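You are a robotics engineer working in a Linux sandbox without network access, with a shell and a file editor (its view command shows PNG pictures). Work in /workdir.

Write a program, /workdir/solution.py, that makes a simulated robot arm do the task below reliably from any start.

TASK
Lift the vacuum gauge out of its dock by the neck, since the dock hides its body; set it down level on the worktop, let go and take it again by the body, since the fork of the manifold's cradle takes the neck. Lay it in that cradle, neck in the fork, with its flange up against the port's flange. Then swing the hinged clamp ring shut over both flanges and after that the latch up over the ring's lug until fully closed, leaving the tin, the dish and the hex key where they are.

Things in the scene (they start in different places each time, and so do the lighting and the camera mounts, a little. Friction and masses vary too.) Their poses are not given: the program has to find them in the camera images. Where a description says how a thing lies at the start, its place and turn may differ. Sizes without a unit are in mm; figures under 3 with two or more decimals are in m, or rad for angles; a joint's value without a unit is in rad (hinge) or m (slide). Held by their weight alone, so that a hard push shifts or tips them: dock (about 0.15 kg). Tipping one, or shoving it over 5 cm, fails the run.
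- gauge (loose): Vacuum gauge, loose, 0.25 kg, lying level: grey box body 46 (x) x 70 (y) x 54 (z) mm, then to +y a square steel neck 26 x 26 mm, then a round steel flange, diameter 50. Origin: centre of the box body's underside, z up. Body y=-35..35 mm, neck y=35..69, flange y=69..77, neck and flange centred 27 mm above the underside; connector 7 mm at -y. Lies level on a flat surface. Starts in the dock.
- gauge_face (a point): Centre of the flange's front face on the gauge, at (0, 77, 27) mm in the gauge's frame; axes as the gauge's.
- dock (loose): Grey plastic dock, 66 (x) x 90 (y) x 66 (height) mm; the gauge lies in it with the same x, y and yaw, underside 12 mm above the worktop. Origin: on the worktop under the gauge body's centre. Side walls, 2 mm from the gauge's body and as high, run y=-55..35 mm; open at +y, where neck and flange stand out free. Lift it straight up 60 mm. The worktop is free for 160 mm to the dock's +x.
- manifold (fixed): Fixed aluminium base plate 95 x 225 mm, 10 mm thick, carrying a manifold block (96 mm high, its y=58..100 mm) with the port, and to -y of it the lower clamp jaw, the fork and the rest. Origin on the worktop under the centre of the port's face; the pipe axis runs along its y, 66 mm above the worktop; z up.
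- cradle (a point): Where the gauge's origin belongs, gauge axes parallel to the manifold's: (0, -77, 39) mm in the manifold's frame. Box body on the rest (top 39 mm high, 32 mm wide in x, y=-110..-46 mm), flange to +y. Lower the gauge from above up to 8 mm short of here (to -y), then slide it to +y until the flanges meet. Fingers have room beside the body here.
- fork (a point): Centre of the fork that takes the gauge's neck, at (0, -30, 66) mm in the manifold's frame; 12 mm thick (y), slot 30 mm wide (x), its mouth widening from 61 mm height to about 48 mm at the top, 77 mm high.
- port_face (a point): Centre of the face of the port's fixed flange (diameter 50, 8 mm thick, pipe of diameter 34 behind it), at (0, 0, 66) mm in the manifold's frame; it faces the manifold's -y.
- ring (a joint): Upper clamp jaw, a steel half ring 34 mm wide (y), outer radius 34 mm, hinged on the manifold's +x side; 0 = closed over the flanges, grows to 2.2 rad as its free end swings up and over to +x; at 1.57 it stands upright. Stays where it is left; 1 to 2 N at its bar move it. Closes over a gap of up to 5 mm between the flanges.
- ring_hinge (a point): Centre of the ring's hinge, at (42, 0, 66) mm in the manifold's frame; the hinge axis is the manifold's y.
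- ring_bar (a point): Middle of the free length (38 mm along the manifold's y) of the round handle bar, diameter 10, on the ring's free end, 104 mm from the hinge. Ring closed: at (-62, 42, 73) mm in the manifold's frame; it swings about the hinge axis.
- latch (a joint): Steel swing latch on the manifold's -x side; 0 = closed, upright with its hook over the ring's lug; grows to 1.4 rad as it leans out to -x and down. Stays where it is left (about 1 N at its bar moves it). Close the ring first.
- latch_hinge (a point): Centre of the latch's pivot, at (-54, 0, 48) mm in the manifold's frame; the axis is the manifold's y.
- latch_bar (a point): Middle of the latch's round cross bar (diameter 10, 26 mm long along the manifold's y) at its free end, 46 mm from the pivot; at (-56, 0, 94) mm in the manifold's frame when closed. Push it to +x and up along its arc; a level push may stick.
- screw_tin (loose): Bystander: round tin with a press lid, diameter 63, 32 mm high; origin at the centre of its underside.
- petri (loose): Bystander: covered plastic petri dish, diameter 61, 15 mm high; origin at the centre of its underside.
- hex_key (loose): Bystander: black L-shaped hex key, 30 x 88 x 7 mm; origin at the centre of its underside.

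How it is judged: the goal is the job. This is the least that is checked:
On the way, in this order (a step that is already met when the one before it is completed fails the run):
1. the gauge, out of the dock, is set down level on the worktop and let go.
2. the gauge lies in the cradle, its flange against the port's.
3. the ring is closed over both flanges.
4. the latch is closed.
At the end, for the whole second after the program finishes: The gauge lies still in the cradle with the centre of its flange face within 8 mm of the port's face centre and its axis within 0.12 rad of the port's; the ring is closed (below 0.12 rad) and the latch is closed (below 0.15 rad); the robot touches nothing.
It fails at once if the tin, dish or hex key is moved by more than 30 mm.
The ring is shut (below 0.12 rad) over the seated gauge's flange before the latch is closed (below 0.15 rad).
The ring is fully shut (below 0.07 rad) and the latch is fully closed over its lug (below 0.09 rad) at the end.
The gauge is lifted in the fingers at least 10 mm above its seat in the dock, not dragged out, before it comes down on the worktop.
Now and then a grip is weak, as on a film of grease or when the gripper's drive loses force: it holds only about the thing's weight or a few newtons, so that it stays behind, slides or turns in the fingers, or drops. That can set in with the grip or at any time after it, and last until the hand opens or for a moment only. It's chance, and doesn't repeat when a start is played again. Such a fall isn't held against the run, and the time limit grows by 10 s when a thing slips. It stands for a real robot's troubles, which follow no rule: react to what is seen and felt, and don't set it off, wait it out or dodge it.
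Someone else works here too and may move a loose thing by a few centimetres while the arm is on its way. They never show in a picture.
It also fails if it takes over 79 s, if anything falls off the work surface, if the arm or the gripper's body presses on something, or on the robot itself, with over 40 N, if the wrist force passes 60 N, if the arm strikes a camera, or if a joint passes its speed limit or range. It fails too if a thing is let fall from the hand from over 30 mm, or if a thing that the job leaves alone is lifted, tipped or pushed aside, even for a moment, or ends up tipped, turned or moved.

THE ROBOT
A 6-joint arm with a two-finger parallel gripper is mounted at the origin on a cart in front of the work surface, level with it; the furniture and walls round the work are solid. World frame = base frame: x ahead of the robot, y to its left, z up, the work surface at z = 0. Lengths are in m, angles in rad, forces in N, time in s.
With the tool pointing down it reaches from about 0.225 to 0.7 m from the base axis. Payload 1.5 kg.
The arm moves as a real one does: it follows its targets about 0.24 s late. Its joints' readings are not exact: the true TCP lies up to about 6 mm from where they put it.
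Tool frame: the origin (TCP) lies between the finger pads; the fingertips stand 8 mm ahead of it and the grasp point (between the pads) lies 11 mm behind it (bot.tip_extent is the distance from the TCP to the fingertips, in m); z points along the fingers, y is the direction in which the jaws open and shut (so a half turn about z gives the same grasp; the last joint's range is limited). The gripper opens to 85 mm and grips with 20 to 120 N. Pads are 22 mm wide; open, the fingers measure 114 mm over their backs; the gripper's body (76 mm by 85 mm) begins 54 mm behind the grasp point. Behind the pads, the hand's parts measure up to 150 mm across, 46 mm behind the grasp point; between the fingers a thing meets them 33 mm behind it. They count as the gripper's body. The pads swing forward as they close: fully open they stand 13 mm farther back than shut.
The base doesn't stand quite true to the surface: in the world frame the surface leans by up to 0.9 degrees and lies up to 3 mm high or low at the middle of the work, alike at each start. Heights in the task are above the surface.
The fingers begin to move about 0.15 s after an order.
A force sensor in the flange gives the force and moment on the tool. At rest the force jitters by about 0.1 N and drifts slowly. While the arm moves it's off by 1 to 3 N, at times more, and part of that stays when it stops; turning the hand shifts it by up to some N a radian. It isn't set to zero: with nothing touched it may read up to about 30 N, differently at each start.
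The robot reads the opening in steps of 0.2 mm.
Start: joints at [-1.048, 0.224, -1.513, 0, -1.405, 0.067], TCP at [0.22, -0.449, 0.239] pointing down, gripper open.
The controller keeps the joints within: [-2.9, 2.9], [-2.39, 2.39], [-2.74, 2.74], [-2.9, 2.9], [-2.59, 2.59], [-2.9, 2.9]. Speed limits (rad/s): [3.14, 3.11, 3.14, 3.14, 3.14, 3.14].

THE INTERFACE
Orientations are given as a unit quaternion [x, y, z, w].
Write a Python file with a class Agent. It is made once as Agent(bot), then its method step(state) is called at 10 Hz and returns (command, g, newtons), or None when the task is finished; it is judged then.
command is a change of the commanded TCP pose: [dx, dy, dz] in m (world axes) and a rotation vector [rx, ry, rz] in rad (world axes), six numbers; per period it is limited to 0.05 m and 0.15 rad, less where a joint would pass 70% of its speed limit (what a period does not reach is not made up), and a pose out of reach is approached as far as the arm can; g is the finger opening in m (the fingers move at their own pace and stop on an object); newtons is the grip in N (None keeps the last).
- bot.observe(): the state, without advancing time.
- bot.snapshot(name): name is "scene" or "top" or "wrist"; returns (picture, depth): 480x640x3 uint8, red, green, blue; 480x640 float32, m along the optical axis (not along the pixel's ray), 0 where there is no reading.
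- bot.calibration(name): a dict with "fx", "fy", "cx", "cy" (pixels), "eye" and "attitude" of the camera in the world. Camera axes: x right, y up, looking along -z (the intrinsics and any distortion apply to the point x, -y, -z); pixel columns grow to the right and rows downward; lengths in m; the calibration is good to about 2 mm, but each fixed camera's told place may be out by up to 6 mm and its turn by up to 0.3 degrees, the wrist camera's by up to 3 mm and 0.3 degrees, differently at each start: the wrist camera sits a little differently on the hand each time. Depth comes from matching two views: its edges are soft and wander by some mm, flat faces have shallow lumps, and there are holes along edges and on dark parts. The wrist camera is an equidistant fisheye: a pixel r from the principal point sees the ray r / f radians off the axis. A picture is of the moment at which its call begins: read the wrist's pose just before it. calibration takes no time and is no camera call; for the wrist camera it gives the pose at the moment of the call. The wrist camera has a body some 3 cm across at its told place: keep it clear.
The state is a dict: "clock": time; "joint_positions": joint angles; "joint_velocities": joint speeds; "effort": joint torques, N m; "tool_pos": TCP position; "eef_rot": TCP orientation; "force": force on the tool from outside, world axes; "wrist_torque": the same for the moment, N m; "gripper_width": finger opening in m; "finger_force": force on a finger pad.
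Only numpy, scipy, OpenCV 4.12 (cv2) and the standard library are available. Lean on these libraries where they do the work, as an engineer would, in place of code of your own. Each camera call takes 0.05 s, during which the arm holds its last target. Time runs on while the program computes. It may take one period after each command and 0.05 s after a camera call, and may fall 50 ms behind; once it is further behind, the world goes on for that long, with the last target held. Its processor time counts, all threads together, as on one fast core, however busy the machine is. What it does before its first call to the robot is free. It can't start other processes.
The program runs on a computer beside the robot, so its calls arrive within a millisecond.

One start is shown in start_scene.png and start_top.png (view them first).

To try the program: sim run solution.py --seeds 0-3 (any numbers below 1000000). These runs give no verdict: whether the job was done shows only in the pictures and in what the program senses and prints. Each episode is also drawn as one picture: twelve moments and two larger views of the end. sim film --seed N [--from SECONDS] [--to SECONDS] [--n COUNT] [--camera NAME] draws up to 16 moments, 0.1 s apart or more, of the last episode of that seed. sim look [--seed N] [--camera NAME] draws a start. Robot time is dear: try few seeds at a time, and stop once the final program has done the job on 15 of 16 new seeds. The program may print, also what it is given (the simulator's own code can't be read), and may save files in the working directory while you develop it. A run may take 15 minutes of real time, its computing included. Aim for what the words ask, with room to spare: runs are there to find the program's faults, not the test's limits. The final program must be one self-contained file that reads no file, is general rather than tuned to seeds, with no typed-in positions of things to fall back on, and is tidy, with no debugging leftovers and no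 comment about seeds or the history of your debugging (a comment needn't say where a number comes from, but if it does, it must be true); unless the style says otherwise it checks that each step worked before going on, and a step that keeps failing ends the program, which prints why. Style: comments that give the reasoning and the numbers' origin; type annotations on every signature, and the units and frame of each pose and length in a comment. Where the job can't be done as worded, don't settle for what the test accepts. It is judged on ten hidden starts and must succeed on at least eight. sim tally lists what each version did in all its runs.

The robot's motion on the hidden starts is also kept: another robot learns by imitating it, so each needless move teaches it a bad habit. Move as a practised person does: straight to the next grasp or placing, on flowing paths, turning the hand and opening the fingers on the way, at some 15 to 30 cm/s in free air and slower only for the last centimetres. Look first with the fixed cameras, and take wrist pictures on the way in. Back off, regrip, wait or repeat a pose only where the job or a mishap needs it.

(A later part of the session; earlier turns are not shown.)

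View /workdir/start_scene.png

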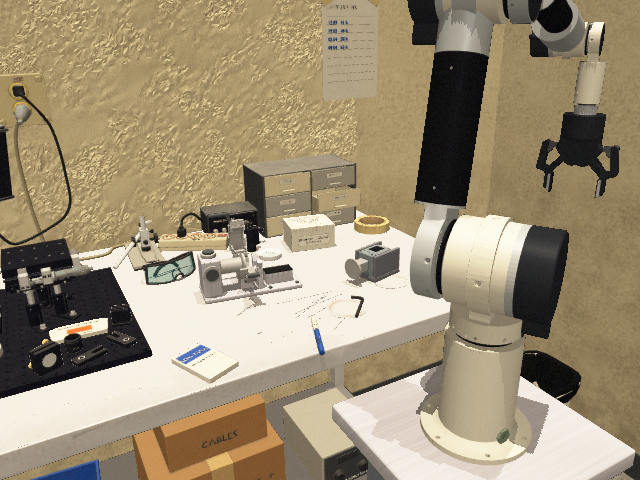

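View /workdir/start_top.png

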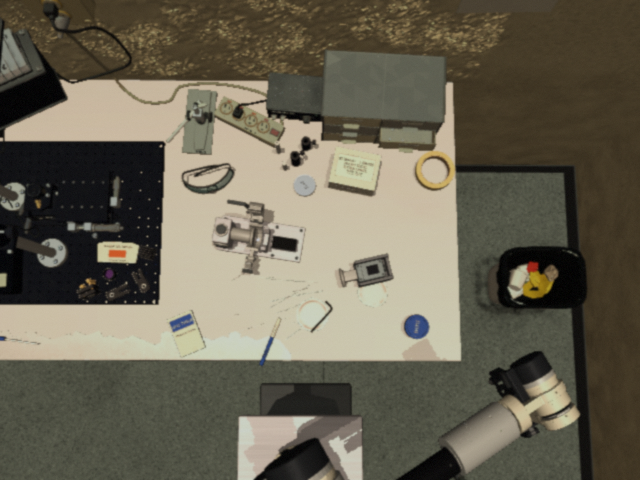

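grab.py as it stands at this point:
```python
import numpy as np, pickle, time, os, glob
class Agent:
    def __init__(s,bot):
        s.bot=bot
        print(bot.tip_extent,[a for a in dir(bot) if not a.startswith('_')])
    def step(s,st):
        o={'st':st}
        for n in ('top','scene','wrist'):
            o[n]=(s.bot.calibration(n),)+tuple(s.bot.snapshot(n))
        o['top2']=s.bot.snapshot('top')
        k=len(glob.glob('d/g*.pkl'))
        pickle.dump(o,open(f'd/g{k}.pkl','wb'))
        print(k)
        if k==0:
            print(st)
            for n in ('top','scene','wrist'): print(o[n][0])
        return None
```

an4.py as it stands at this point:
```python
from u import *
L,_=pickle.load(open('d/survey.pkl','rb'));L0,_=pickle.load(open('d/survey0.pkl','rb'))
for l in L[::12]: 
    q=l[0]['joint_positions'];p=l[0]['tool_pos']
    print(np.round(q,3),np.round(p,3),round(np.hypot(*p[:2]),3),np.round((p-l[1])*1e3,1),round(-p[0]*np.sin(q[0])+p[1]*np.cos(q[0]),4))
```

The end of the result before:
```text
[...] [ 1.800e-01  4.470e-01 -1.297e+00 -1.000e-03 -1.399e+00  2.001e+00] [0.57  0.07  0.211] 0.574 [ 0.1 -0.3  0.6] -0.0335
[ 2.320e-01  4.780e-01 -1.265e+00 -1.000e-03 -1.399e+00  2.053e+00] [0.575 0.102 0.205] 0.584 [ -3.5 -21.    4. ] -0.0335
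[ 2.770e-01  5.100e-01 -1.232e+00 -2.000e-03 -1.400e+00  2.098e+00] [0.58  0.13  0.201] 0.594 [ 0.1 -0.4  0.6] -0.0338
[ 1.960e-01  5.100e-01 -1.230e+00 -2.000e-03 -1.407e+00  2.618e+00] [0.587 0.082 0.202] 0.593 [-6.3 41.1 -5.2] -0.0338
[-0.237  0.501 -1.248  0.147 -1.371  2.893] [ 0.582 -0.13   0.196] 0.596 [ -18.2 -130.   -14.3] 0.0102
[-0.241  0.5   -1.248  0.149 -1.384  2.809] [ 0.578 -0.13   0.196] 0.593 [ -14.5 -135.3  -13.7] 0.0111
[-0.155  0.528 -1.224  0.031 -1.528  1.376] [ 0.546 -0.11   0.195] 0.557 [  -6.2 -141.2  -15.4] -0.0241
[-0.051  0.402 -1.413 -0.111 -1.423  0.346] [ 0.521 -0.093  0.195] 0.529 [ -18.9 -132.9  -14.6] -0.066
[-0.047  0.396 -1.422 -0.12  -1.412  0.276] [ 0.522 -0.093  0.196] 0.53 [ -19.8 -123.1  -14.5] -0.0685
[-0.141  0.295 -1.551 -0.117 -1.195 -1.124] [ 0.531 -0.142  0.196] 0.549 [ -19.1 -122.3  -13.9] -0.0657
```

```bash
cd /workdir; cat >> an4.py <<'E'
print()
A=[l[0] for l in L+L0 if abs(l[0]['joint_positions'][3])<.003]
q=np.array([s['joint_positions'] for s in A]);p=np.array([s['tool_pos'] for s in A])
r=p[:,0]*np.cos(q[:,0])+p[:,1]*np.sin(q[:,0]);a=q[:,1];b=a-q[:,2];c=b-q[:,4]
M=np.r_[np.c_[np.sin(a),np.sin(b),np.sin(c),0*a,0*a+1],np.c_[np.cos(a),np.cos(b),np.cos(c),0*a+1,0*a]]
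k=np.linalg.lstsq(M,np.r_[r,p[:,2]],rcond=None);print(k[:2])
E
python3 an4.py | tail -2
```

```text
(array([3.57340765e-01, 4.25344877e-01, 2.99643796e-01, 2.60898690e-01,
       1.17581015e-04]), array([2.40534454e-07]))
```

```bash
cd /workdir; cat > p1.py <<'E'
"""Move a vacuum gauge from its dock to the manifold's cradle and clamp it there.

The top camera finds the dock and the manifold; the wrist camera refines both on the way in
and watches the gauge in the hand. The job is a generator that yields once per control period.

Conventions: lengths are in m (figures from drawings are written in mm times MM), angles in rad,
forces in N, times in s. A Pose is a 4x4 matrix; it is in the world frame unless a comment names
another. Figures are from the task's description unless they are marked "measured", which means
read off wrist pictures or the robot's own readings.
"""
from dataclasses import dataclass
from typing import Any, Callable, Generator, Optional, Sequence

import cv2
import numpy as np
from scipy.optimize import least_squares
from scipy.spatial.transform import Rotation

Array = np.ndarray
Pose = np.ndarray
Steps = Generator[None, None, Any]
MM = 1e-3

cv2.setNumThreads(1)  # all threads' time counts, so more threads gain nothing


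# ---------------------------------------------------------------- poses

def pose(position: Sequence[float] = (0, 0, 0), turn: Sequence[float] = (0, 0, 0)) -> Pose:
    """Pose from a position (m) and a rotation vector (rad), both in the parent frame."""
    result = np.eye(4)
    result[:3, :3] = Rotation.from_rotvec(turn).as_matrix()
    result[:3, 3] = position
    return result


def shift(x: float = 0, y: float = 0, z: float = 0) -> Pose:
    """Translation given in mm, in the frame of the pose that it is multiplied onto."""
    return pose(np.array([x, y, z]) * MM)


def inverse(frame: Pose) -> Pose:
    return np.linalg.inv(frame)


def to_world(frame: Pose, points: Array) -> Array:
    """Points (m) given in `frame`, in that frame's parent."""
    return points @ frame[:3, :3].T + frame[:3, 3]


def to_local(frame: Pose, points: Array) -> Array:
    """Points (m) given in the parent of `frame`, in `frame`."""
    return (points - frame[:3, 3]) @ frame[:3, :3]


def apart(a: Pose, b: Pose) -> tuple[float, float]:
    """Distance (m) and angle (rad) between two poses that are given in the same frame."""
    cosine = (np.trace(a[:3, :3].T @ b[:3, :3]) - 1) / 2
    return float(np.linalg.norm(a[:3, 3] - b[:3, 3])), float(np.arccos(np.clip(cosine, -1, 1)))


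def frame_on(origin: Array, up: Array, ahead: Array) -> Pose:
    """Frame at `origin` (m) with z along `up` and y as near to `ahead` as that allows."""
    z = up / np.linalg.norm(up)
    x = np.cross(ahead, z)
    x /= np.linalg.norm(x)
    result = pose(origin)
    result[:3, :3] = np.column_stack([x, np.cross(z, x), z])
    return result


def laid_on(plane: Pose, frame: Pose) -> Pose:
    """`frame` dropped onto the xy plane of `plane`, level with it, keeping its heading."""
    origin = frame[:3, 3] - plane[:3, 2] * to_local(plane, frame[:3, 3])[2]
    return frame_on(origin, plane[:3, 2], frame[:3, 1])


def tool_pose(state: dict) -> Pose:
    return pose(state["tool_pos"], Rotation.from_quat(state["eef_rot"]).as_rotvec())


# ---------------------------------------------------------------- the things

# Boxes (x from, x to, y from, y to, top) in mm in each thing's frame, as seen from above.
# The plate's offset and the widths of the block, jaw and fork are measured.
DOCK_RELIEF = ((-33, 33, -55, 35, 66), (-13, 13, 35, 69, 52), (-20, 20, 69, 77, 60))
MANIFOLD_RELIEF = ((-40, 55, -125, 100, 10), (-16, 16, -110, -46, 39), (-30, 30, -36, 17, 58),
                   (-17, 17, 0, 58, 82), (-32, 32, 58, 100, 98))

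# Two black rectangles are the landmarks: they have sharp edges in any light, which the depth has not.
DISPLAY = shift(0, -5, 54)  # gauge frame; measured, as is its size
DISPLAY_HALF = np.array([12, 15]) * MM
REST = shift(0, -78, 39)  # manifold frame
REST_HALF = np.array([16, 32]) * MM
# Heads of the plate's screws, manifold frame, measured. They stay in sight when the carried
# gauge hides most of the rest.
SCREWS = np.array([[-30, -115, 14], [45, -115, 14], [-32, -50, 14], [45, -50, 14]]) * MM
SCREW_RADIUS = 4.5 * MM

DOCK_SEAT = shift(z=12)  # the gauge's pose in the dock's frame
CRADLE = shift(0, -77, 39)  # the gauge's pose in the manifold's frame
BAR_RADIUS = 5 * MM


@dataclass(frozen=True)
class Lever:
    """A part that swings about the manifold's y axis, with a round bar at its free end."""
    name: str
    hinge: Array  # m, manifold frame, at the y of the bar's middle
    arm: Array  # m, manifold frame, from the hinge to the bar when closed
    sense: int  # +1 if it opens about +y, -1 if about -y
    widest: float  # rad
    half_length: float  # m, of the bar
    shut: float  # rad, below which it is fully closed

    def bar(self, angle: float) -> Array:
        """Middle of the bar (m, manifold frame) at an opening angle."""
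        return self.hinge + Rotation.from_rotvec([0, self.sense * angle, 0]).apply(self.arm)


RING = Lever("ring", np.array([42, 42, 66]) * MM, np.array([-104, 0, 7]) * MM, 1, 2.2, 19 * MM, 0.07)
LATCH = Lever("latch", np.array([-54, 0, 48]) * MM, np.array([-2, 0, 46]) * MM, -1, 1.4, 13 * MM, 0.09)


# ---------------------------------------------------------------- seeing

class View:
    """One picture, with the poses of camera and tool at its moment."""

    def __init__(self, bot: Any, name: str) -> None:
        told = bot.calibration(name)
        self.tool = tool_pose(bot.observe())
        picture, self.depth = bot.snapshot(name)
        self.grey = cv2.cvtColor(picture, cv2.COLOR_RGB2GRAY)
        self.fisheye = name == "wrist"
        self.focal = np.array([told["fx"], told["fy"]])
        self.centre = np.array([told["cx"], told["cy"]])
        # Half a turn about x gives the usual camera frame: x right, y down, z ahead.
        self.camera = pose(told["eye"], Rotation.from_quat(told["attitude"]).as_rotvec()) @ pose(turn=(np.pi, 0, 0))

    def project(self, points: Array) -> tuple[Array, Array]:
        """Pixels (column, row) and depths (m) of world points."""
        local = to_local(self.camera, points)
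        radius = np.maximum(np.hypot(local[..., 0], local[..., 1]), 1e-9)
        scale = np.arctan2(radius, local[..., 2]) / radius if self.fisheye else 1 / local[..., 2]
        return self.centre + self.focal * local[..., :2] * scale[..., None], local[..., 2]

    def rays(self, pixels: Array) -> Array:
        """World directions through pixels, scaled to a depth of one."""
        flat = (pixels - self.centre) / self.focal
        if self.fisheye:
            angle = np.maximum(np.hypot(flat[..., :1], flat[..., 1:]), 1e-9)
            flat = flat * np.tan(angle) / angle
        return flat @ self.camera[:3, :2].T + self.camera[:3, 2]

    def on_plane(self, pixels: Array, plane: Pose) -> Array:
        """World points (m) where the pixels' rays meet the xy plane of `plane`."""
        rays, eye = self.rays(pixels), self.camera[:3, 3]
        return eye - rays * (to_local(plane, eye)[2] / (rays @ plane[:3, 2]))[..., None]

    def cloud(self, stride: int, around: Optional[Array] = None, radius: float = 0.0) -> Array:
        """World points (m) of every stride-th pixel, or only those within `radius` (m) of `around`."""
        low, high = np.zeros(2, int), np.array(self.depth.shape[::-1])
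        if around is not None:
            cube = 2 * np.array(list(np.ndindex(2, 2, 2))) - 1
            corners = self.project(around + radius * cube)[0]
            low, high = np.clip([corners.min(0), corners.max(0)], low, high).astype(int)
        rows, columns = np.nonzero(self.depth[low[1]:high[1]:stride, low[0]:high[0]:stride])
        pixels = np.column_stack([columns, rows]) * stride + low
        points = self.camera[:3, 3] + self.rays(pixels) * self.depth[pixels[:, 1], pixels[:, 0], None]
        return points if around is None else points[np.linalg.norm(points - around, axis=1) < radius]

    def sample(self, image: Array, points: Array, blend: int = cv2.INTER_LINEAR) -> Array:
        """An image's values at a 2-D array of world points; zero outside the picture."""
        return cv2.remap(image, self.project(points)[0].astype(np.float32), None, blend).astype(float)

    def in_sight(self, points: Array) -> Array:
        """Which of a 2-D array of world points are in the picture with nothing well in front of them."""
        # Holes lie along outlines and on dark parts, so the nearest reading around a pixel counts.
        # The margin lets the 29 mm step of the rest pass; the hand and its load are farther above.
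        nearest = cv2.erode(np.where(self.depth > 0, self.depth, np.float32(np.inf)), np.ones((7, 7), np.uint8))
        return self.sample(nearest, points, cv2.INTER_NEAREST) > self.project(points)[1] - 36 * MM

    def dark_blobs(self, levels: Sequence[float], least: int, most: int) -> list[Array]:
        """Outlines (pixels) of the patches of least..most pixels that are darker than each grey level."""
        smooth = cv2.medianBlur(self.grey, 3)
        outlines = []
        for level in levels:
            found = cv2.findContours((smooth < level).astype(np.uint8), cv2.RETR_LIST, cv2.CHAIN_APPROX_NONE)[0]
            # Holes wind the other way and have a positive area.
            outlines += [c[:, 0] for c in found if least < -cv2.contourArea(c, True) < most]
        return outlines


def fit_plane(points: Array, start: Pose, bands: Sequence[float]) -> tuple[Pose, float]:
    """Plane through the world points near `start`, refitted within ever narrower bands (m).

    Returns it as a frame with z up, and the share of the points that lie on it."""
    plane, near = start, np.zeros(1, bool)
    for band in bands:
        near = np.abs(to_local(plane, points)[:, 2]) < band
        if near.sum() < 30:
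            return start, 0.0
        normal = np.linalg.eigh(np.cov(points[near].T))[1][:, 0]
        plane = frame_on(points[near].mean(0), normal * np.sign(normal @ start[:3, 2]), start[:3, 1])
    return plane, float(near.mean())


def fit_worktop(points: Array, around: Array, radius: float, noise: float) -> Optional[Pose]:
    """The worktop within `radius` (m) of a world point, from points with `noise` (m), if it is in sight."""
    # Lean, height and a camera's errors together keep it within 25 mm of z = 0.
    points = points[(np.linalg.norm(points[:, :2] - around[:2], axis=1) < radius) & (np.abs(points[:, 2]) < 25 * MM)]
    if len(points) < 300:
        return None
    plane, share = fit_plane(points, pose((0, 0, np.median(points[:, 2]))), (4 * noise, 3 * noise, 2 * noise, 2 * noise))
    return plane if share > 0.4 else None


def rectangle_edges(view: View, frame: Pose, half: Array, reach: float) -> tuple[Array, Array, Array]:
    """Look up to `reach` (m) either side of each edge of a black rectangle expected at `frame`.

    Returns the edge points seen (m, world), and their edges' normals and offsets (m) in `frame`."""
    normals = np.repeat([[1, 0, 0], [-1, 0, 0], [0, 1, 0], [0, -1, 0]], 20, axis=0)
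    along = np.abs(normals[:, [1, 0, 2]]) * np.tile(np.linspace(-0.93, 0.93, 20), 4)[:, None]
    expected = (normals + along) * np.append(half, 0)
    pixel = view.project(frame[:3, 3])[1] / view.focal[0]  # m
    across = np.arange(-reach - 2 * pixel, reach + 2 * pixel, pixel / 2)
    lines = to_world(frame, expected[:, None] + normals[:, None] * across[:, None])
    grey, seen = view.sample(view.grey, lines), view.in_sight(lines)
    # Compare 2 px inside with 2 px outside. An edge is where the grey rises by half from near the darkest.
    inner, outer = grey[:, :-8], grey[:, 8:]
    usable = seen[:, :-8] & seen[:, 8:]
    black = np.percentile(inner[usable], 2) if usable.any() else 0
    rise = np.where(usable & (inner < min(1.5 * black + 8, 80)), (outer + 5) / (inner + 5), 0)
    found = np.flatnonzero(rise.max(1) > 1.5)
    window = rise.argmax(1)[found, None] + np.arange(9)
    slope = np.maximum(np.diff(grey[found[:, None], window]), 0) ** 2
    offset = (slope * (across[window[:, 1:]] - pixel / 4)).sum(1) / slope.sum(1)
    points = to_world(frame, expected[found] + normals[found] * offset[:, None])
    return points, normals[found], (expected * normals).sum(1)[found]


def align(frame: Pose, points: Array, normals: Array, offsets: Array, noise: Any, doubt: Array) -> Pose:
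    """Slide and turn `frame` in its plane until each world point lies at its offset along its normal.

    `noise` (m) is the points' scatter, `doubt` how far off the frame may be in x, y (m) and yaw (rad)."""
    local = to_local(frame, points)
    misses = (local * normals).sum(1) - offsets
    # The corrections are small, so the misses are linear in them.
    slopes = np.column_stack([normals[:, :2], np.cross(local, normals)[:, 2]])
    system = np.vstack([slopes / np.reshape(noise, (-1, 1)), np.diag(1 / doubt)])
    wanted = np.append(misses / noise, np.zeros(3))
    start = np.linalg.lstsq(system, wanted, rcond=None)[0]
    x, y, yaw = least_squares(lambda v: system @ v - wanted, start, lambda v: system.copy(), loss="cauchy",
                              x_scale=doubt, ftol=1e-4).x
    return frame @ pose((x, y, 0), (0, 0, yaw))


def locate_from_above(view: View, worktop: Pose, relief: Sequence[Sequence[int]], mark: Pose, half: Array) -> Optional[Pose]:
    """Pose of the thing with this relief that carries a black rectangle at `mark` (its own frame).

    Each dark blob of about the right size is tried at every heading against the depth picture."""
    boxes = np.array(relief) * MM
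    x, y = np.meshgrid(*(np.arange(boxes[:, i].min() - 15 * MM, boxes[:, i + 1].max() + 15 * MM, 6 * MM) for i in (0, 2)))
    x, y = x.ravel(), y.ravel()
    z = np.max([top * ((x0 < x) & (x < x1) & (y0 < y) & (y < y1)) for x0, x1, y0, y1, top in boxes], axis=0)
    headings = [pose(turn=(0, 0, yaw)) @ inverse(mark) for yaw in np.radians(np.arange(0, 360, 4))]
    shapes = np.array([to_world(heading, np.column_stack([x, y, z])) for heading in headings])

    level = worktop @ pose((0, 0, mark[2, 3]))
    area = 4 * half.prod() * (view.focal[0] / view.project(level[:3, 3])[1]) ** 2  # pixels
    white = np.median(view.sample(view.grey, to_world(worktop, 2 * shapes[0][None])))
    best, least, tried = None, 13 * MM, []  # a wrong blob misses by more than this on average
    for outline in view.dark_blobs(white * np.array([0.45, 0.37, 0.29, 0.21]), 0.45 * area, 1.4 * area):
        middle, sides, _ = cv2.minAreaRect(outline)
        centre = view.on_plane(np.array(middle), level)
        if max(sides) > 3 * min(sides) or np.hypot(*centre[:2]) > 0.8 or any(np.linalg.norm(centre - c) < 5 * MM for c in tried):
            continue
        tried.append(centre)
        points = centre + shapes
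        depth = view.sample(view.depth, points, cv2.INTER_NEAREST)
        misses = np.where(depth > 0, np.minimum(np.abs(depth - view.project(points)[1]), 30 * MM), 15 * MM).mean(1)
        if misses.min() < least:
            best, least = pose(centre) @ headings[misses.argmin()] @ mark, misses.min()
    if best is None:
        return None
    for _ in range(2):
        best = align(best, *rectangle_edges(view, best, half, 5 * MM), 1.5 * MM, np.array([5 * MM, 5 * MM, 0.05]))
    return best @ inverse(mark)


def find_gauge(view: View, guess: Pose) -> Optional[Pose]:
    """The gauge's pose from its display and the flat top around it.

    The display looks the same after half a turn; `guess` only settles that."""
    for outline in view.dark_blobs((34, 46, 62, 26, 82), 300, 16000):
        column, row, width, height = cv2.boundingRect(outline)
        depths = view.depth[row:row + height, column:column + width]
        if max(width, height) > 2.5 * min(width, height) or not depths.any():
            continue
        centre = view.camera[:3, 3] + view.rays(outline.mean(0)) * np.median(depths[depths > 0])
        distance = np.linalg.norm(centre - view.camera[:3, 3])
        share = cv2.contourArea(outline) * (distance / view.focal[0]) ** 2 / (4 * DISPLAY_HALF.prod())
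        if not 0.4 < share < 1.4:  # a slanted display looks smaller
            continue
        facing = frame_on(centre, view.camera[:3, 3] - centre, view.camera[:3, 0])
        # 21 mm around the display's centre is all on the body's top.
        top, flat = fit_plane(view.cloud(2, centre, 21 * MM), facing, (21 * MM, 3 * MM, 1.5 * MM))
        if flat < 0.8:
            continue
        corners = to_local(top, view.on_plane(outline, top))[:, :2]
        middle, sides, degrees = cv2.minAreaRect(corners.astype(np.float32))
        if np.abs(np.sort(sides) - 2 * DISPLAY_HALF).max() > 2.5 * MM:
            continue
        display = top @ pose((*middle, 0), (0, 0, np.radians(degrees + 90 * (sides[0] > sides[1]))))
        if display[:3, 1] @ guess[:3, 1] < 0:
            display = display @ pose(turn=(0, 0, np.pi))
        edges = rectangle_edges(view, display, DISPLAY_HALF, 2 * MM)
        return align(display, *edges, 0.3 * MM, np.array([2 * MM, 2 * MM, 0.05])) @ inverse(DISPLAY)
    return None


def find_screw(view: View, manifold: Pose, screw: Array) -> Optional[Array]:
    """World point (m) of the screw head expected within 12 mm of `screw` (m, manifold frame)."""
    cell = 0.5 * MM
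    y, x = np.mgrid[-40:41, -40:41] * cell
    patch = to_world(manifold, screw + np.dstack([x, y, 0 * x]))
    shade = np.where(view.in_sight(patch), np.log(view.sample(view.grey, patch) + 5), 0).astype(np.float32)
    radius = np.hypot(x, y)[26:-26, 26:-26]
    head, rim = radius < SCREW_RADIUS - cell, np.abs(radius - SCREW_RADIUS - 1.5 * MM) < cell
    # A head is darker than the plate all round it, which a shadow's edge is not.
    shade = cv2.GaussianBlur(shade, (3, 3), 0)
    contrast = cv2.erode(shade, rim.astype(np.uint8)) - cv2.filter2D(shade, -1, head / head.sum())
    contrast[(np.hypot(x, y) > 12 * MM) | (cv2.erode(shade, head.astype(np.uint8)) < 2)] = 0
    if contrast.max() < 0.2:
        return None
    return np.average(patch.reshape(-1, 3), axis=0, weights=np.maximum(contrast - 0.6 * contrast.max(), 0).ravel())


def refine_manifold(view: View, manifold: Pose) -> tuple[Pose, int]:
    """The manifold's pose, corrected by the screws and the edges of the rest; and how many screws showed."""
    points, normals, offsets = rectangle_edges(view, manifold @ REST, REST_HALF, 10 * MM)
    noise = np.full(len(points), 1.2 * MM)  # neighbouring edge points err alike, so each counts for little
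    count = 0
    for screw in SCREWS:
        seen = find_screw(view, manifold, screw)
        if seen is not None:
            count += 1
            points, normals = np.vstack([points, seen, seen]), np.vstack([normals, np.eye(3)[:2]])
            offsets, noise = np.append(offsets, to_local(REST, screw)[:2]), np.append(noise, [0.4 * MM] * 2)
    if count == 0 and len(points) < 10:
        return manifold, 0
    return align(manifold @ REST, points, normals, offsets, noise, np.array([4 * MM, 4 * MM, 0.008])) @ inverse(REST), count


def lever_angle(view: View, manifold: Pose, lever: Lever) -> Optional[float]:
    """The opening angle at which the lever's bar shows in the depth picture, if it does."""
    length = np.linalg.norm(lever.arm)
    world = view.cloud(2, to_world(manifold, lever.hinge), length + 15 * MM)
    points, in_tool = to_local(manifold, world), to_local(view.tool, world)
    hand = (in_tool[:, 2] < 13 * MM) & (np.abs(in_tool[:, 0]) < 25 * MM) & (np.abs(in_tool[:, 1]) < 20 * MM - in_tool[:, 2])
    offset = points - lever.hinge
    on_arc = (np.abs(offset[:, 1]) < lever.half_length - 2 * MM) & (np.abs(np.hypot(offset[:, 0], offset[:, 2]) - length) < 7 * MM)
    points = points[on_arc & ~hand]
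    angles = np.arange(-0.1, lever.widest + 0.1, 0.01)
    bars = lever.hinge + Rotation.from_rotvec(np.outer(lever.sense * angles, [0, 1, 0])).apply(lever.arm)
    radial = (points - bars[:, None])[..., ::2]
    # Only the bar's upper half can be seen.
    votes = (np.exp(-((np.linalg.norm(radial, axis=2) - BAR_RADIUS) / (1.5 * MM)) ** 2) * (radial[..., 1] > 0)).sum(1)
    # Ask for a quarter of the points that the bar would give in full view.
    spacing = 2 * view.project(to_world(manifold, bars[votes.argmax()]))[1] / view.focal[0]  # m
    if votes.max() * spacing ** 2 < 0.25 * 4 * BAR_RADIUS * lever.half_length:
        return None
    return float(angles[votes.argmax()])


def survey(view: View) -> tuple[Optional[Pose], Optional[Pose]]:
    """Poses of the dock and the manifold in the top camera's picture."""
    # The arm's reach bounds the work; the top camera's depth scatters by 4 mm (measured).
    worktop = fit_worktop(view.cloud(4), np.zeros(3), 0.75, 4 * MM)
    if worktop is None:
        return None, None
    # Its depth is out of scale by up to 1% (measured), and the worktop is known to be near z = 0.
    view.depth = view.depth * np.float32(view.camera[2, 3] / (view.camera[2, 3] - worktop[2, 3]))
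    worktop = pose((*worktop[:2, 3], 0))
    return (locate_from_above(view, worktop, DOCK_RELIEF, DOCK_SEAT @ DISPLAY, DISPLAY_HALF),
            locate_from_above(view, worktop, MANIFOLD_RELIEF, REST, REST_HALF))
E
cat > t1.py <<'E'
import pickle,time,sys
src=open('p1.py').read().replace("        if misses.min() < least:","        print('     cand',np.round(centre,3),round(misses.min()*1e3,1))\n        if misses.min() < least:")
exec(src)
class B:
    def __init__(s,st,c,im,d): s.a=st,c,im,d
    def calibration(s,n): return s.a[1]
    def observe(s): return s.a[0]
    def snapshot(s,n): return s.a[2:]
def f(T): return None if T is None else (np.round(T[:3,3]*1e3,1).tolist(),np.round(Rotation.from_matrix(T[:3,:3]).as_rotvec(),3).tolist())
for k in range(9,-1,-1):
    o=pickle.load(open(f'd/g{k}.pkl','rb'));t=time.time()
    D,M=survey(View(B(o['st'],*o['top']),'top'));print(k,f(D),f(M),round(time.time()-t,3))
L,S=pickle.load(open('d/survey.pkl','rb'));S+=pickle.load(open('d/survey0.pkl','rb'))[1]
for s in S:
    v=View(B(*s[1:]),'wrist');t=time.time();g=find_gauge(v,D);t1=time.time()
    w=fit_worktop(v.cloud(6),M[:3,3],.25,1e-3);t2=time.time()
    print(s[0],'g',f(g),round(t1-t,3),round(t2-t1,3))
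    if w is None: continue
    m=laid_on(w,M);t=time.time();m,n=refine_manifold(v,m);t1=time.time();m,n=refine_manifold(v,m);m,n=refine_manifold(v,m)
    t2=time.time();print('      m',f(m),n,round(t1-t,3),lever_angle(v,m,RING),lever_angle(v,m,LATCH),round(time.time()-t2,3))
    print('          ',[None if (p:=find_screw(v,m,x)) is None else np.round(to_local(m,p)[:2]*1e3,1).tolist() for x in SCREWS])
E
OMP_NUM_THREADS=1 python3 t1.py
```

```text
     cand [0.496 0.21  0.066] 18.4
     cand [0.561 0.157 0.066] 17.1
     cand [ 0.579 -0.304  0.066] 12.1
     cand [ 0.581 -0.323  0.066] 13.5
     cand [ 0.581 -0.328  0.066] 13.9
     cand [ 0.121 -0.556  0.066] 23.9
     cand [ 0.394 -0.346  0.039] 11.8
     cand [0.54  0.076 0.039] 10.9
     cand [ 0.137 -0.583  0.039] 22.8
     cand [0.223 0.487 0.039] 23.3
9 ([579.0, -298.2, 0.0], [0.0, 0.0, 0.051]) ([530.0, 153.4, -0.0], [0.0, 0.0, 0.139]) 0.092
     cand [ 0.597 -0.33   0.066] 11.5
     cand [ 0.597 -0.339  0.066] 12.4
     cand [ 0.377 -0.336  0.039] 11.9
     cand [0.482 0.049 0.039] 10.4
8 ([597.2, -325.4, 0.0], [0.0, 0.0, 0.012]) ([496.4, 125.3, -0.0], [0.0, 0.0, -0.186]) 0.055
     cand [0.5   0.229 0.066] 15.6
     cand [0.487 0.141 0.066] 15.3
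     cand [ 0.513 -0.192  0.066] 11.3
     cand [ 0.023 -0.537  0.066] 21.5
     cand [0.068 0.395 0.066] 25.0
     cand [0.166 0.646 0.066] 29.3
     cand [ 0.327 -0.335  0.066] 18.2
     cand [ 0.344 -0.294  0.066] 17.2
     cand [0.476 0.065 0.039] 9.9
     cand [ 0.512 -0.193  0.039] 15.2
     cand [0.757 0.244 0.039] 13.2
7 ([511.1, -187.4, 0.0], [0.0, 0.0, 0.33]) ([486.3, 142.3, -0.0], [0.0, 0.0, -0.137]) 0.071
     cand [ 0.345 -0.319  0.066] 17.4
     cand [ 0.436 -0.24   0.066] 11.7
     cand [0.093 0.527 0.066] 29.8
     cand [0.096 0.7   0.066] 25.1
     cand [0.132 0.716 0.066] 23.5
     cand [0.155 0.625 0.066] 29.8
     cand [0.212 0.676 0.066] 27.6
     cand [0.549 0.105 0.039] 10.2
     cand [0.052 0.375 0.039] 21.9
     cand [ 0.128 -0.577  0.039] 23.3
6 ([435.2, -234.0, 0.0], [0.0, 0.0, -0.059]) ([556.0, 182.4, -0.0], [0.0, 0.0, -0.093]) 0.078
     cand [ 0.443 -0.335  0.066] 10.5
     cand [ 0.433 -0.353  0.066] 13.1
     cand [ 0.111 -0.558  0.066] 24.9
     cand [ 0.347 -0.291  0.066] 17.2
     cand [0.612 0.055 0.039] 10.5
     cand [0.753 0.241 0.039] 13.7
     cand [ 0.162 -0.628  0.039] 25.9
     cand [0.22  0.486 0.039] 22.5
5 ([444.9, -330.5, 0.0], [0.0, 0.0, -0.467]) ([620.6, 132.4, -0.0], [0.0, 0.0, -0.103]) 0.071
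     cand [ 0.576 -0.312  0.066] 11.0
     cand [ 0.569 -0.347  0.066] 14.1
     cand [0.731 0.227 0.066] 16.8
     cand [ 0.052 -0.348  0.066] 21.1
     cand [ 0.38  -0.316  0.039] 11.6
     cand [0.502 0.126 0.039] 10.6
     cand [0.227 0.484 0.039] 22.4
4 ([576.0, -306.9, 0.0], [0.0, 0.0, -0.235]) ([518.5, 201.6, -0.0], [0.0, 0.0, -0.217]) 0.064
     cand [0.386 0.294 0.066] 16.0
     cand [0.495 0.21  0.066] 15.8
     cand [0.552 0.114 0.066] 17.3
     cand [ 0.571 -0.338  0.066] 11.7
     cand [ 0.391 -0.283  0.066] 16.8
     cand [0.746 0.231 0.066] 16.3
     cand [ 0.381 -0.29   0.039] 11.5
     cand [0.498 0.045 0.039] 10.0
     cand [0.753 0.237 0.039] 13.6
     cand [0.098 0.025 0.039] 15.4
3 ([571.0, -332.6, 0.0], [0.0, 0.0, -0.167]) ([494.3, 123.1, -0.0], [0.0, 0.0, 0.043]) 0.073
     cand [ 0.015 -0.543  0.066] 21.6
     cand [ 0.044 -0.157  0.066] 18.2
     cand [0.058 0.395 0.066] 23.8
     cand [ 0.094 -0.156  0.066] 20.6
     cand [ 0.174 -0.308  0.066] 28.4
     cand [0.244 0.555 0.066] 24.3
     cand [0.543 0.07  0.066] 15.5
     cand [0.555 0.148 0.066] 16.7
     cand [ 0.604 -0.155  0.066] 11.8
     cand [ 0.601 -0.181  0.066] 13.3
     cand [ 0.133 -0.575  0.066] 25.3
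     cand [ 0.497 -0.465  0.066] 22.5
     cand [ 0.128 -0.585  0.039] 24.7
     cand [ 0.2   -0.252  0.039] 23.8
     cand [ 0.36  -0.294  0.039] 11.9
     cand [0.531 0.003 0.039] 10.0
     cand [0.546 0.072 0.039] 15.4
     cand [0.559 0.152 0.039] 16.4
     cand [0.76  0.242 0.039] 13.4
2 ([604.6, -150.3, 0.0], [0.0, 0.0, -0.124]) ([545.2, 78.0, -0.0], [0.0, 0.0, -0.213]) 0.122
     cand [0.04  0.708 0.066] 21.1
     cand [0.068 0.567 0.066] 26.3
     cand [ 0.075 -0.197  0.066] 23.0
     cand [0.102 0.533 0.066] 29.7
     cand [ 0.132 -0.273  0.066] 29.7
     cand [0.178 0.238 0.066] 28.6
     cand [ 0.265 -0.21   0.066] 21.2
     cand [ 0.479 -0.345  0.066] 10.2
     cand [0.569 0.197 0.066] 14.7
     cand [ 0.119 -0.575  0.066] 25.3
     cand [ 0.476 -0.379  0.066] 15.7
     cand [ 0.02  -0.589  0.039] 19.8
     cand [0.097 0.544 0.039] 23.4
     cand [ 0.082 -0.16   0.039] 17.3
     cand [0.204 0.7   0.039] 21.8
     cand [ 0.369 -0.354  0.039] 12.9
     cand [0.595 0.039 0.039] 10.5
     cand [0.749 0.252 0.039] 13.5
1 ([480.4, -341.1, 0.0], [0.0, 0.0, -0.16]) ([581.3, 115.1, -0.0], [0.0, 0.0, 0.201]) 0.099
     cand [0.064 0.399 0.066] 23.3
     cand [0.086 0.379 0.066] 26.0
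     cand [ 0.112 -0.58   0.066] 25.1
     cand [0.145 0.729 0.066] 23.9
     cand [0.167 0.64  0.066] 29.7
     cand [ 0.204 -0.207  0.066] 27.7
     cand [ 0.493 -0.311  0.066] 11.1
     cand [ 0.494 -0.336  0.066] 13.5
     cand [ 0.06  -0.355  0.066] 20.8
     cand [ 0.498 -0.456  0.066] 23.6
     cand [ 0.055 -0.36   0.039] 18.9
     cand [ 0.354 -0.364  0.039] 13.4
     cand [ 0.559 -0.045  0.039] 10.4
     cand [0.758 0.239 0.039] 13.5
0 ([492.5, -305.6, 0.0], [0.0, 0.0, 0.034]) ([577.3, 28.4, -0.0], [0.0, 0.0, -0.246]) 0.08
mv g ([494.3, -303.8, 20.7], [-0.014, -0.014, 0.052]) 0.01 0.001
mv g ([495.7, -303.4, 19.7], [-0.011, -0.02, 0.054]) 0.006 0.001
      m ([578.2, 30.5, 4.7], [-0.01, -0.016, -0.245]) 1 0.011 None None 0.001
           [None, [45.0, -115.0], None, None]
still g ([496.0, -303.4, 19.2], [-0.01, -0.022, 0.056]) 0.006 0.001
      m ([577.2, 28.4, 4.4], [-0.009, -0.016, -0.246]) 0 0.01 None None 0.001
           [None, None, None, None]
still g ([495.0, -303.4, 19.2], [-0.009, -0.017, 0.054]) 0.007 0.001
      m ([577.2, 28.4, 4.4], [-0.01, -0.015, -0.246]) 0 0.01 None None 0.001
           [None, None, None, None]
still g None 0.005 0.002
      m ([578.5, 31.8, 4.9], [-0.007, -0.016, -0.238]) 1 0.011 None None 0.002
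           [[-30.0, -115.8], None, None, None]
mv g None 0.004 0.002
      m ([579.0, 33.1, 4.7], [-0.006, -0.016, -0.238]) 4 0.012 None None 0.002
           [[-29.6, -116.4], [45.1, -115.8], [-32.8, -52.0], [44.4, -51.0]]
mv g None 0.006 0.002
      m ([579.5, 33.7, 4.3], [-0.005, -0.016, -0.231]) 4 0.012 None 0.5299999999999997 0.008
           [[-29.8, -114.9], [44.9, -115.3], [-33.2, -50.8], [44.9, -50.4]]
still g None 0.005 0.002
      m ([580.4, 34.2, 4.0], [-0.005, -0.016, -0.232]) 4 0.011 None None 0.007
           [[-29.9, -115.0], [44.8, -115.0], [-32.4, -51.2], [44.7, -50.6]]
still g None 0.007 0.002
      m ([580.8, 35.0, 3.5], [-0.003, -0.015, -0.233]) 4 0.012 1.9899999999999989 0.5199999999999997 0.013
           [[-29.7, -115.0], [44.8, -114.7], [-33.1, -49.6], [43.9, -50.2]]
still g None 0.007 0.002
      m ([581.1, 35.4, 3.0], [-0.002, -0.015, -0.24]) 0 0.01 1.979999999999999 0.5299999999999997 0.019
           [None, None, None, None]
still g ([498.9, -305.1, 19.1], [-0.009, -0.022, 0.055]) 0.005 0.002
      m ([580.7, 30.4, 3.0], [-0.013, -0.015, -0.233]) 4 0.012 None 0.5199999999999997 0.008
           [[-29.6, -115.4], [45.1, -115.6], [-33.1, -51.0], [44.9, -50.7]]
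still g ([495.0, -303.5, 16.9], [-0.016, -0.006, 0.057]) 0.006 0.002
      m ([577.8, 33.0, 4.7], [-0.001, -0.01, -0.237]) 4 0.012 None None 0.007
           [[-29.3, -115.1], [44.8, -115.2], [-32.8, -50.9], [45.0, -50.2]]
still g None 0.004 0.002
      m ([577.9, 29.8, 4.0], [-0.01, -0.007, -0.23]) 4 0.011 None None 0.003
           [[-29.9, -115.1], [44.7, -115.3], [-33.2, -50.6], [44.8, -50.4]]
mv g ([493.8, -303.3, 21.2], [-0.003, -0.014, 0.05]) 0.007 0.001
mv g ([495.6, -303.6, 20.9], [-0.014, -0.024, 0.049]) 0.007 0.001
      m ([577.2, 28.5, 5.2], [-0.012, -0.016, -0.246]) 0 0.01 None None 0.001
           [None, None, None, None]
still g ([496.0, -302.9, 20.6], [-0.006, -0.023, 0.052]) 0.006 0.001
      m ([577.2, 28.5, 5.2], [-0.011, -0.015, -0.246]) 0 0.009 None None 0.002
           [None, None, None, None]
still g ([495.3, -303.3, 20.5], [-0.011, -0.02, 0.049]) 0.005 0.001
mv g ([496.3, -302.8, 20.3], [-0.01, -0.019, 0.053]) 0.006 0.001
      m ([578.4, 30.0, 5.5], [-0.009, -0.016, -0.246]) 1 0.011 None None 0.002
           [[-30.0, -115.0], None, None, None]
mv g None 0.005 0.002
      m ([579.3, 34.1, 5.5], [-0.006, -0.016, -0.234]) 3 0.012 None None 0.003
           [[-30.0, -116.3], [44.8, -116.0], [-33.0, -51.7], None]
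still g None 0.005 0.002
      m ([580.8, 34.2, 5.2], [-0.005, -0.016, -0.24]) 4 0.012 None 0.5299999999999997 0.006
           [[-30.1, -115.8], [44.7, -115.1], [-33.9, -51.3], [44.1, -50.2]]
still g None 0.007 0.002
      m ([580.8, 35.4, 4.9], [-0.003, -0.015, -0.236]) 4 0.012 None 0.5299999999999997 0.008
           [[-30.2, -115.2], [44.4, -114.9], [-34.0, -50.9], [44.3, -50.3]]
still g None 0.006 0.003
      m ([580.5, 33.8, 5.5], [-0.005, -0.016, -0.247]) 3 0.012 None None 0.004
           [[-30.2, -115.9], [44.3, -114.9], None, [43.6, -50.2]]
still g None 0.006 0.002
      m ([581.0, 34.5, 5.4], [-0.005, -0.016, -0.241]) 4 0.012 None 0.5099999999999997 0.006
           [[-30.3, -115.8], [44.5, -115.1], [-33.5, -51.5], [44.0, -50.2]]
still g None 0.006 0.002
      m ([582.1, 30.9, 5.1], [-0.013, -0.015, -0.244]) 4 0.012 None 0.5299999999999997 0.004
           [[-30.4, -115.8], [44.5, -115.0], [-34.0, -51.1], [43.8, -50.3]]
still g ([495.5, -302.3, 17.5], [-0.007, -0.012, 0.055]) 0.007 0.002
      m ([577.6, 33.8, 5.1], [-0.001, -0.01, -0.233]) 4 0.013 None 0.5199999999999997 0.007
           [[-29.8, -115.1], [44.7, -115.5], [-33.3, -51.0], [44.7, -50.6]]
still g None 0.009 0.002
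      m ([578.1, 31.5, 4.5], [-0.007, -0.007, -0.23]) 4 0.012 None 0.5199999999999997 0.007
           [[-30.3, -114.7], [44.5, -114.7], [-33.6, -50.3], [44.6, -50.0]]
```

```bash
cd /workdir; python3 - <<'E'
s=open('p1.py').read()
a=s.index("    best, least, tried = None");b=s.index("    if best is None:\n        return None\n    for _ in range(2)")
s=s[:a]+'''    best, likeness, tried = None, 0.65, []  # measured: the right blob scores about 0.85, others below 0.6
    for outline in view.dark_blobs(white * np.array([0.21, 0.29, 0.37, 0.45]), 0.45 * area, 1.4 * area):
        middle, sides, _ = cv2.minAreaRect(outline)
        centre = view.on_plane(np.array(middle), level)
        if max(sides) > 3 * min(sides) or np.hypot(*centre[:2]) > 0.8 or any(np.linalg.norm(centre - c) < 5 * MM for c in tried):
            continue
        tried.append(centre)
        points = centre + shapes
        depth = view.sample(view.depth, points, cv2.INTER_NEAREST)
        misses = np.where(depth > 0, np.minimum(np.abs(depth - view.project(points)[1]), 30 * MM), 10 * MM)
        # The low and the high parts count alike, or the wide plate would fit any flat thing.
        scores = 1 - (misses[:, z > 20 * MM].mean(1) + misses[:, z < 20 * MM].mean(1)) / (60 * MM)
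        if scores.max() > likeness:
            best, likeness = pose(centre) @ headings[scores.argmax()] @ mark, scores.max()
'''+s[b:]
s=s.replace("[[-30, -115, 14], [45, -115, 14], [-32, -50, 14], [45, -50, 14]]","[[-30, -115, 14], [45, -115, 14], [-33, -50.5, 14], [45, -50.3, 14]]").replace("likeness, tried = None, 0.65","likeness, tried = None, 0.5")
open('p1.py','w').write(s)
t=open('t1.py').read()
t=t.replace('''"        if misses.min() < least:","        print('     cand',np.round(centre,3),round(misses.min()*1e3,1))\\n        if misses.min() < least:"''','''"        if scores.max() > likeness:","        scores.max()>.45 and print('     cand',np.round(centre,3),round(scores.max(),2))\\n        if scores.max() > likeness:"''')
t=t[:t.index("for s in S:")]+'''
for s in S[:4]+S[10:12]:
    v=View(B(*s[1:]),'wrist');g=find_gauge(v,D);w=fit_worktop(v.cloud(4),g[:3,3],.15,1e-3);G=laid_on(w,g);Q=to_local(G,v.cloud(1))*1e3
    def h(x0,x1,y0,y1): return round(float(np.median(Q[(Q[:,0]>x0)&(Q[:,0]<x1)&(Q[:,1]>y0)&(Q[:,1]<y1)&(Q[:,2]>40),2])),1)
    T=Q[(abs(Q[:,0])<18)&(Q[:,2]>64)&(Q[:,2]<75)&(Q[:,1]<50)&(Q[:,1]>-45)]
    print('disp',h(-9,9,-17,7),'top',h(14,19,-25,20),h(-15,15,13,20),h(-15,15,-30,-23),'front',h(-15,15,26,32),'wall',h(27,31,-40,30),h(-31,-27,-40,30),'neck',h(-9,9,45,62),np.percentile(T[:,1],[.5,99.5]))
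'''
open('t2.py','w').write(t)
E
OMP_NUM_THREADS=1 python3 t2.py
```

```text
     cand [ 0.58  -0.304  0.066] 0.62
     cand [ 0.581 -0.328  0.066] 0.54
     cand [ 0.581 -0.323  0.066] 0.55
     cand [0.541 0.077 0.039] 0.65
     cand [ 0.394 -0.346  0.039] 0.47
9 ([579.0, -298.2, 0.0], [0.0, 0.0, 0.051]) ([530.0, 153.4, -0.0], [0.0, 0.0, 0.139]) 0.105
     cand [ 0.597 -0.33   0.066] 0.62
     cand [ 0.597 -0.339  0.066] 0.59
     cand [0.482 0.049 0.039] 0.65
     cand [ 0.377 -0.336  0.039] 0.48
8 ([597.2, -325.4, 0.0], [0.0, 0.0, 0.012]) ([496.4, 125.3, -0.0], [0.0, 0.0, -0.186]) 0.059
     cand [ 0.513 -0.192  0.066] 0.63
     cand [0.5   0.229 0.066] 0.47
     cand [0.487 0.141 0.066] 0.49
     cand [0.476 0.065 0.039] 0.67
7 ([511.1, -187.4, 0.0], [0.0, 0.0, 0.329]) ([486.3, 142.3, -0.0], [0.0, 0.0, -0.137]) 0.079
     cand [ 0.434 -0.239  0.066] 0.63
     cand [0.549 0.106 0.039] 0.66
6 ([435.2, -234.0, 0.0], [0.0, 0.0, -0.059]) ([556.0, 182.4, -0.0], [0.0, 0.0, -0.093]) 0.084
     cand [ 0.443 -0.335  0.066] 0.67
     cand [ 0.433 -0.353  0.066] 0.59
     cand [0.613 0.055 0.039] 0.65
5 ([444.9, -330.5, 0.0], [0.0, 0.0, -0.467]) ([620.7, 132.4, -0.0], [0.0, 0.0, -0.103]) 0.071
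     cand [ 0.574 -0.312  0.066] 0.63
     cand [ 0.569 -0.347  0.066] 0.51
     cand [0.502 0.126 0.039] 0.65
     cand [ 0.38  -0.316  0.039] 0.48
4 ([576.0, -306.9, 0.0], [0.0, 0.0, -0.231]) ([518.5, 201.6, -0.0], [0.0, 0.0, -0.217]) 0.07
     cand [ 0.571 -0.338  0.066] 0.62
     cand [0.495 0.21  0.066] 0.47
     cand [0.498 0.045 0.039] 0.67
     cand [0.098 0.025 0.039] 0.52
     cand [ 0.381 -0.29   0.039] 0.48
3 ([571.0, -332.6, 0.0], [0.0, 0.0, -0.167]) ([494.3, 123.1, -0.0], [0.0, 0.0, 0.043]) 0.079
     cand [ 0.604 -0.155  0.066] 0.62
     cand [0.543 0.07  0.066] 0.49
     cand [ 0.601 -0.181  0.066] 0.55
     cand [0.528 0.002 0.039] 0.69
     cand [ 0.36  -0.294  0.039] 0.47
2 ([604.6, -150.3, 0.0], [0.0, 0.0, -0.124]) ([545.2, 78.0, -0.0], [0.0, 0.0, -0.213]) 0.127
     cand [ 0.48  -0.346  0.066] 0.69
     cand [ 0.476 -0.379  0.066] 0.5
     cand [0.569 0.197 0.066] 0.51
     cand [0.597 0.038 0.039] 0.66
     cand [ 0.02  -0.589  0.039] 0.48
     cand [ 0.082 -0.16   0.039] 0.51
1 ([480.4, -341.1, 0.0], [0.0, 0.0, -0.161]) ([581.3, 115.1, -0.0], [0.0, 0.0, 0.199]) 0.117
     cand [ 0.493 -0.311  0.066] 0.65
     cand [ 0.494 -0.336  0.066] 0.55
     cand [ 0.559 -0.046  0.039] 0.67
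     cand [ 0.053 -0.363  0.039] 0.54
0 ([492.5, -305.6, 0.0], [0.0, 0.0, 0.034]) ([577.3, 28.4, -0.0], [0.0, 0.0, -0.246]) 0.097
disp 66.7 top 66.1 66.3 66.3 front 66.2 wall 64.7 65.8 neck 52.2 [-33.32872657  32.91581882]
disp 237.0 top 228.7 209.7 66.2 front 186.8 wall 228.5 251.9 neck 52.2 [-32.92251995  33.36603118]
disp 66.8 top 66.1 66.3 66.3 front 242.7 wall 230.9 237.9 neck 52.0 [-32.20612943  33.70951145]
disp 66.8 top 66.2 66.2 66.1 front 184.7 wall 66.3 66.1 neck 52.2 [-32.43032336  33.31080921]
disp 66.8 top 66.2 66.1 65.7 front 66.2 wall 65.8 65.7 neck 52.2 [-27.50845693  35.11845863]
disp 66.7 top 66.1 66.0 66.2 front 66.1 wall 65.5 65.4 neck 52.2 [-29.55080005  37.31704973]
```

```bash
cd /workdir; python3 - <<'E'
s=open('p1.py').read()
a=s.index("    x, y = np.meshgrid(*(np.arange(boxes");b=s.index("    headings = [")
s=s[:a]+'''    x, y = np.meshgrid(*(np.arange(boxes[:, i].min() - 30 * MM, boxes[:, i + 1].max() + 30 * MM, 6 * MM) for i in (0, 2)))
    z = np.max([top * ((x0 < x) & (x < x1) & (y0 < y) & (y < y1)) for x0, x1, y0, y1, top in boxes], axis=0)
    # Edges are soft in the depth and tall parts hide what lies beside them: leave those places out.
    plain = (cv2.erode(z, np.ones((3, 3))) == z) & (cv2.dilate(z, np.ones((5, 5))) < z + 15 * MM)
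    x, y, z = x[plain], y[plain], z[plain]
'''+s[b:]
s=s.replace("or np.hypot(*centre[:2]) > 0.8 or","or not 0.25 < np.hypot(*centre[:2]) < 0.8 or")
open('p1.py','w').write(s)
E
OMP_NUM_THREADS=1 python3 t2.py | grep -v disp
```

```text
     cand [ 0.58  -0.304  0.066] 0.76
     cand [ 0.581 -0.328  0.066] 0.61
     cand [0.561 0.157 0.066] 0.52
     cand [ 0.581 -0.323  0.066] 0.65
     cand [0.541 0.077 0.039] 0.72
     cand [ 0.394 -0.346  0.039] 0.51
9 ([579.0, -298.2, 0.0], [0.0, 0.0, 0.054]) ([530.0, 153.4, -0.0], [0.0, 0.0, 0.139]) 0.095
     cand [ 0.597 -0.33   0.066] 0.76
     cand [ 0.597 -0.339  0.066] 0.71
     cand [0.482 0.049 0.039] 0.74
     cand [ 0.377 -0.336  0.039] 0.54
8 ([597.2, -325.4, 0.0], [0.0, 0.0, 0.012]) ([496.3, 125.3, -0.0], [0.0, 0.0, -0.185]) 0.057
     cand [ 0.513 -0.192  0.066] 0.8
     cand [0.5   0.229 0.066] 0.52
     cand [0.487 0.141 0.066] 0.56
     cand [0.476 0.065 0.039] 0.76
     cand [0.756 0.243 0.039] 0.49
     cand [ 0.513 -0.193  0.039] 0.47
7 ([511.1, -187.4, 0.0], [0.0, 0.0, 0.335]) ([486.3, 142.3, -0.0], [0.0, 0.0, -0.137]) 0.085
     cand [ 0.434 -0.239  0.066] 0.79
     cand [0.549 0.106 0.039] 0.76
6 ([435.2, -234.0, 0.0], [0.0, 0.0, -0.059]) ([556.0, 182.4, -0.0], [0.0, 0.0, -0.093]) 0.078
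     cand [ 0.443 -0.335  0.066] 0.79
     cand [ 0.433 -0.353  0.066] 0.64
     cand [0.613 0.055 0.039] 0.73
     cand [0.753 0.241 0.039] 0.5
5 ([444.9, -330.5, 0.0], [0.0, 0.0, -0.467]) ([620.7, 132.4, -0.0], [0.0, 0.0, -0.103]) 0.069
     cand [ 0.574 -0.312  0.066] 0.78
     cand [ 0.569 -0.347  0.066] 0.58
     cand [0.502 0.126 0.039] 0.72
     cand [ 0.38  -0.316  0.039] 0.54
4 ([576.0, -306.9, 0.0], [0.0, 0.0, -0.235]) ([518.5, 201.6, -0.0], [0.0, 0.0, -0.217]) 0.073
     cand [ 0.571 -0.338  0.066] 0.75
     cand [0.495 0.21  0.066] 0.53
     cand [0.552 0.114 0.066] 0.49
     cand [0.498 0.045 0.039] 0.74
     cand [ 0.381 -0.29   0.039] 0.53
     cand [0.753 0.237 0.039] 0.48
3 ([571.0, -332.6, 0.0], [0.0, 0.0, -0.167]) ([494.3, 123.1, -0.0], [0.0, 0.0, 0.043]) 0.078
     cand [ 0.604 -0.155  0.066] 0.75
     cand [0.543 0.07  0.066] 0.57
     cand [0.555 0.148 0.066] 0.5
     cand [ 0.601 -0.181  0.066] 0.65
     cand [0.528 0.002 0.039] 0.75
     cand [ 0.36  -0.294  0.039] 0.51
     cand [0.546 0.072 0.039] 0.49
     cand [0.76  0.242 0.039] 0.51
2 ([604.6, -150.3, 0.0], [0.0, 0.0, -0.124]) ([545.2, 78.0, -0.0], [0.0, 0.0, -0.213]) 0.106
     cand [ 0.48  -0.346  0.066] 0.76
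     cand [ 0.476 -0.379  0.066] 0.53
     cand [0.569 0.197 0.066] 0.55
     cand [0.597 0.039 0.039] 0.75
     cand [ 0.369 -0.354  0.039] 0.47
     cand [0.749 0.252 0.039] 0.5
1 ([480.4, -341.1, 0.0], [0.0, 0.0, -0.168]) ([581.4, 115.1, -0.0], [0.0, 0.0, 0.197]) 0.1
     cand [ 0.493 -0.311  0.066] 0.8
     cand [ 0.494 -0.336  0.066] 0.65
     cand [ 0.559 -0.046  0.039] 0.74
     cand [ 0.053 -0.363  0.039] 0.51
     cand [ 0.354 -0.364  0.039] 0.46
     cand [0.758 0.239 0.039] 0.5
0 ([492.4, -305.6, 0.0], [0.0, 0.0, 0.046]) ([577.3, 28.4, -0.0], [0.0, 0.0, -0.246]) 0.12
```

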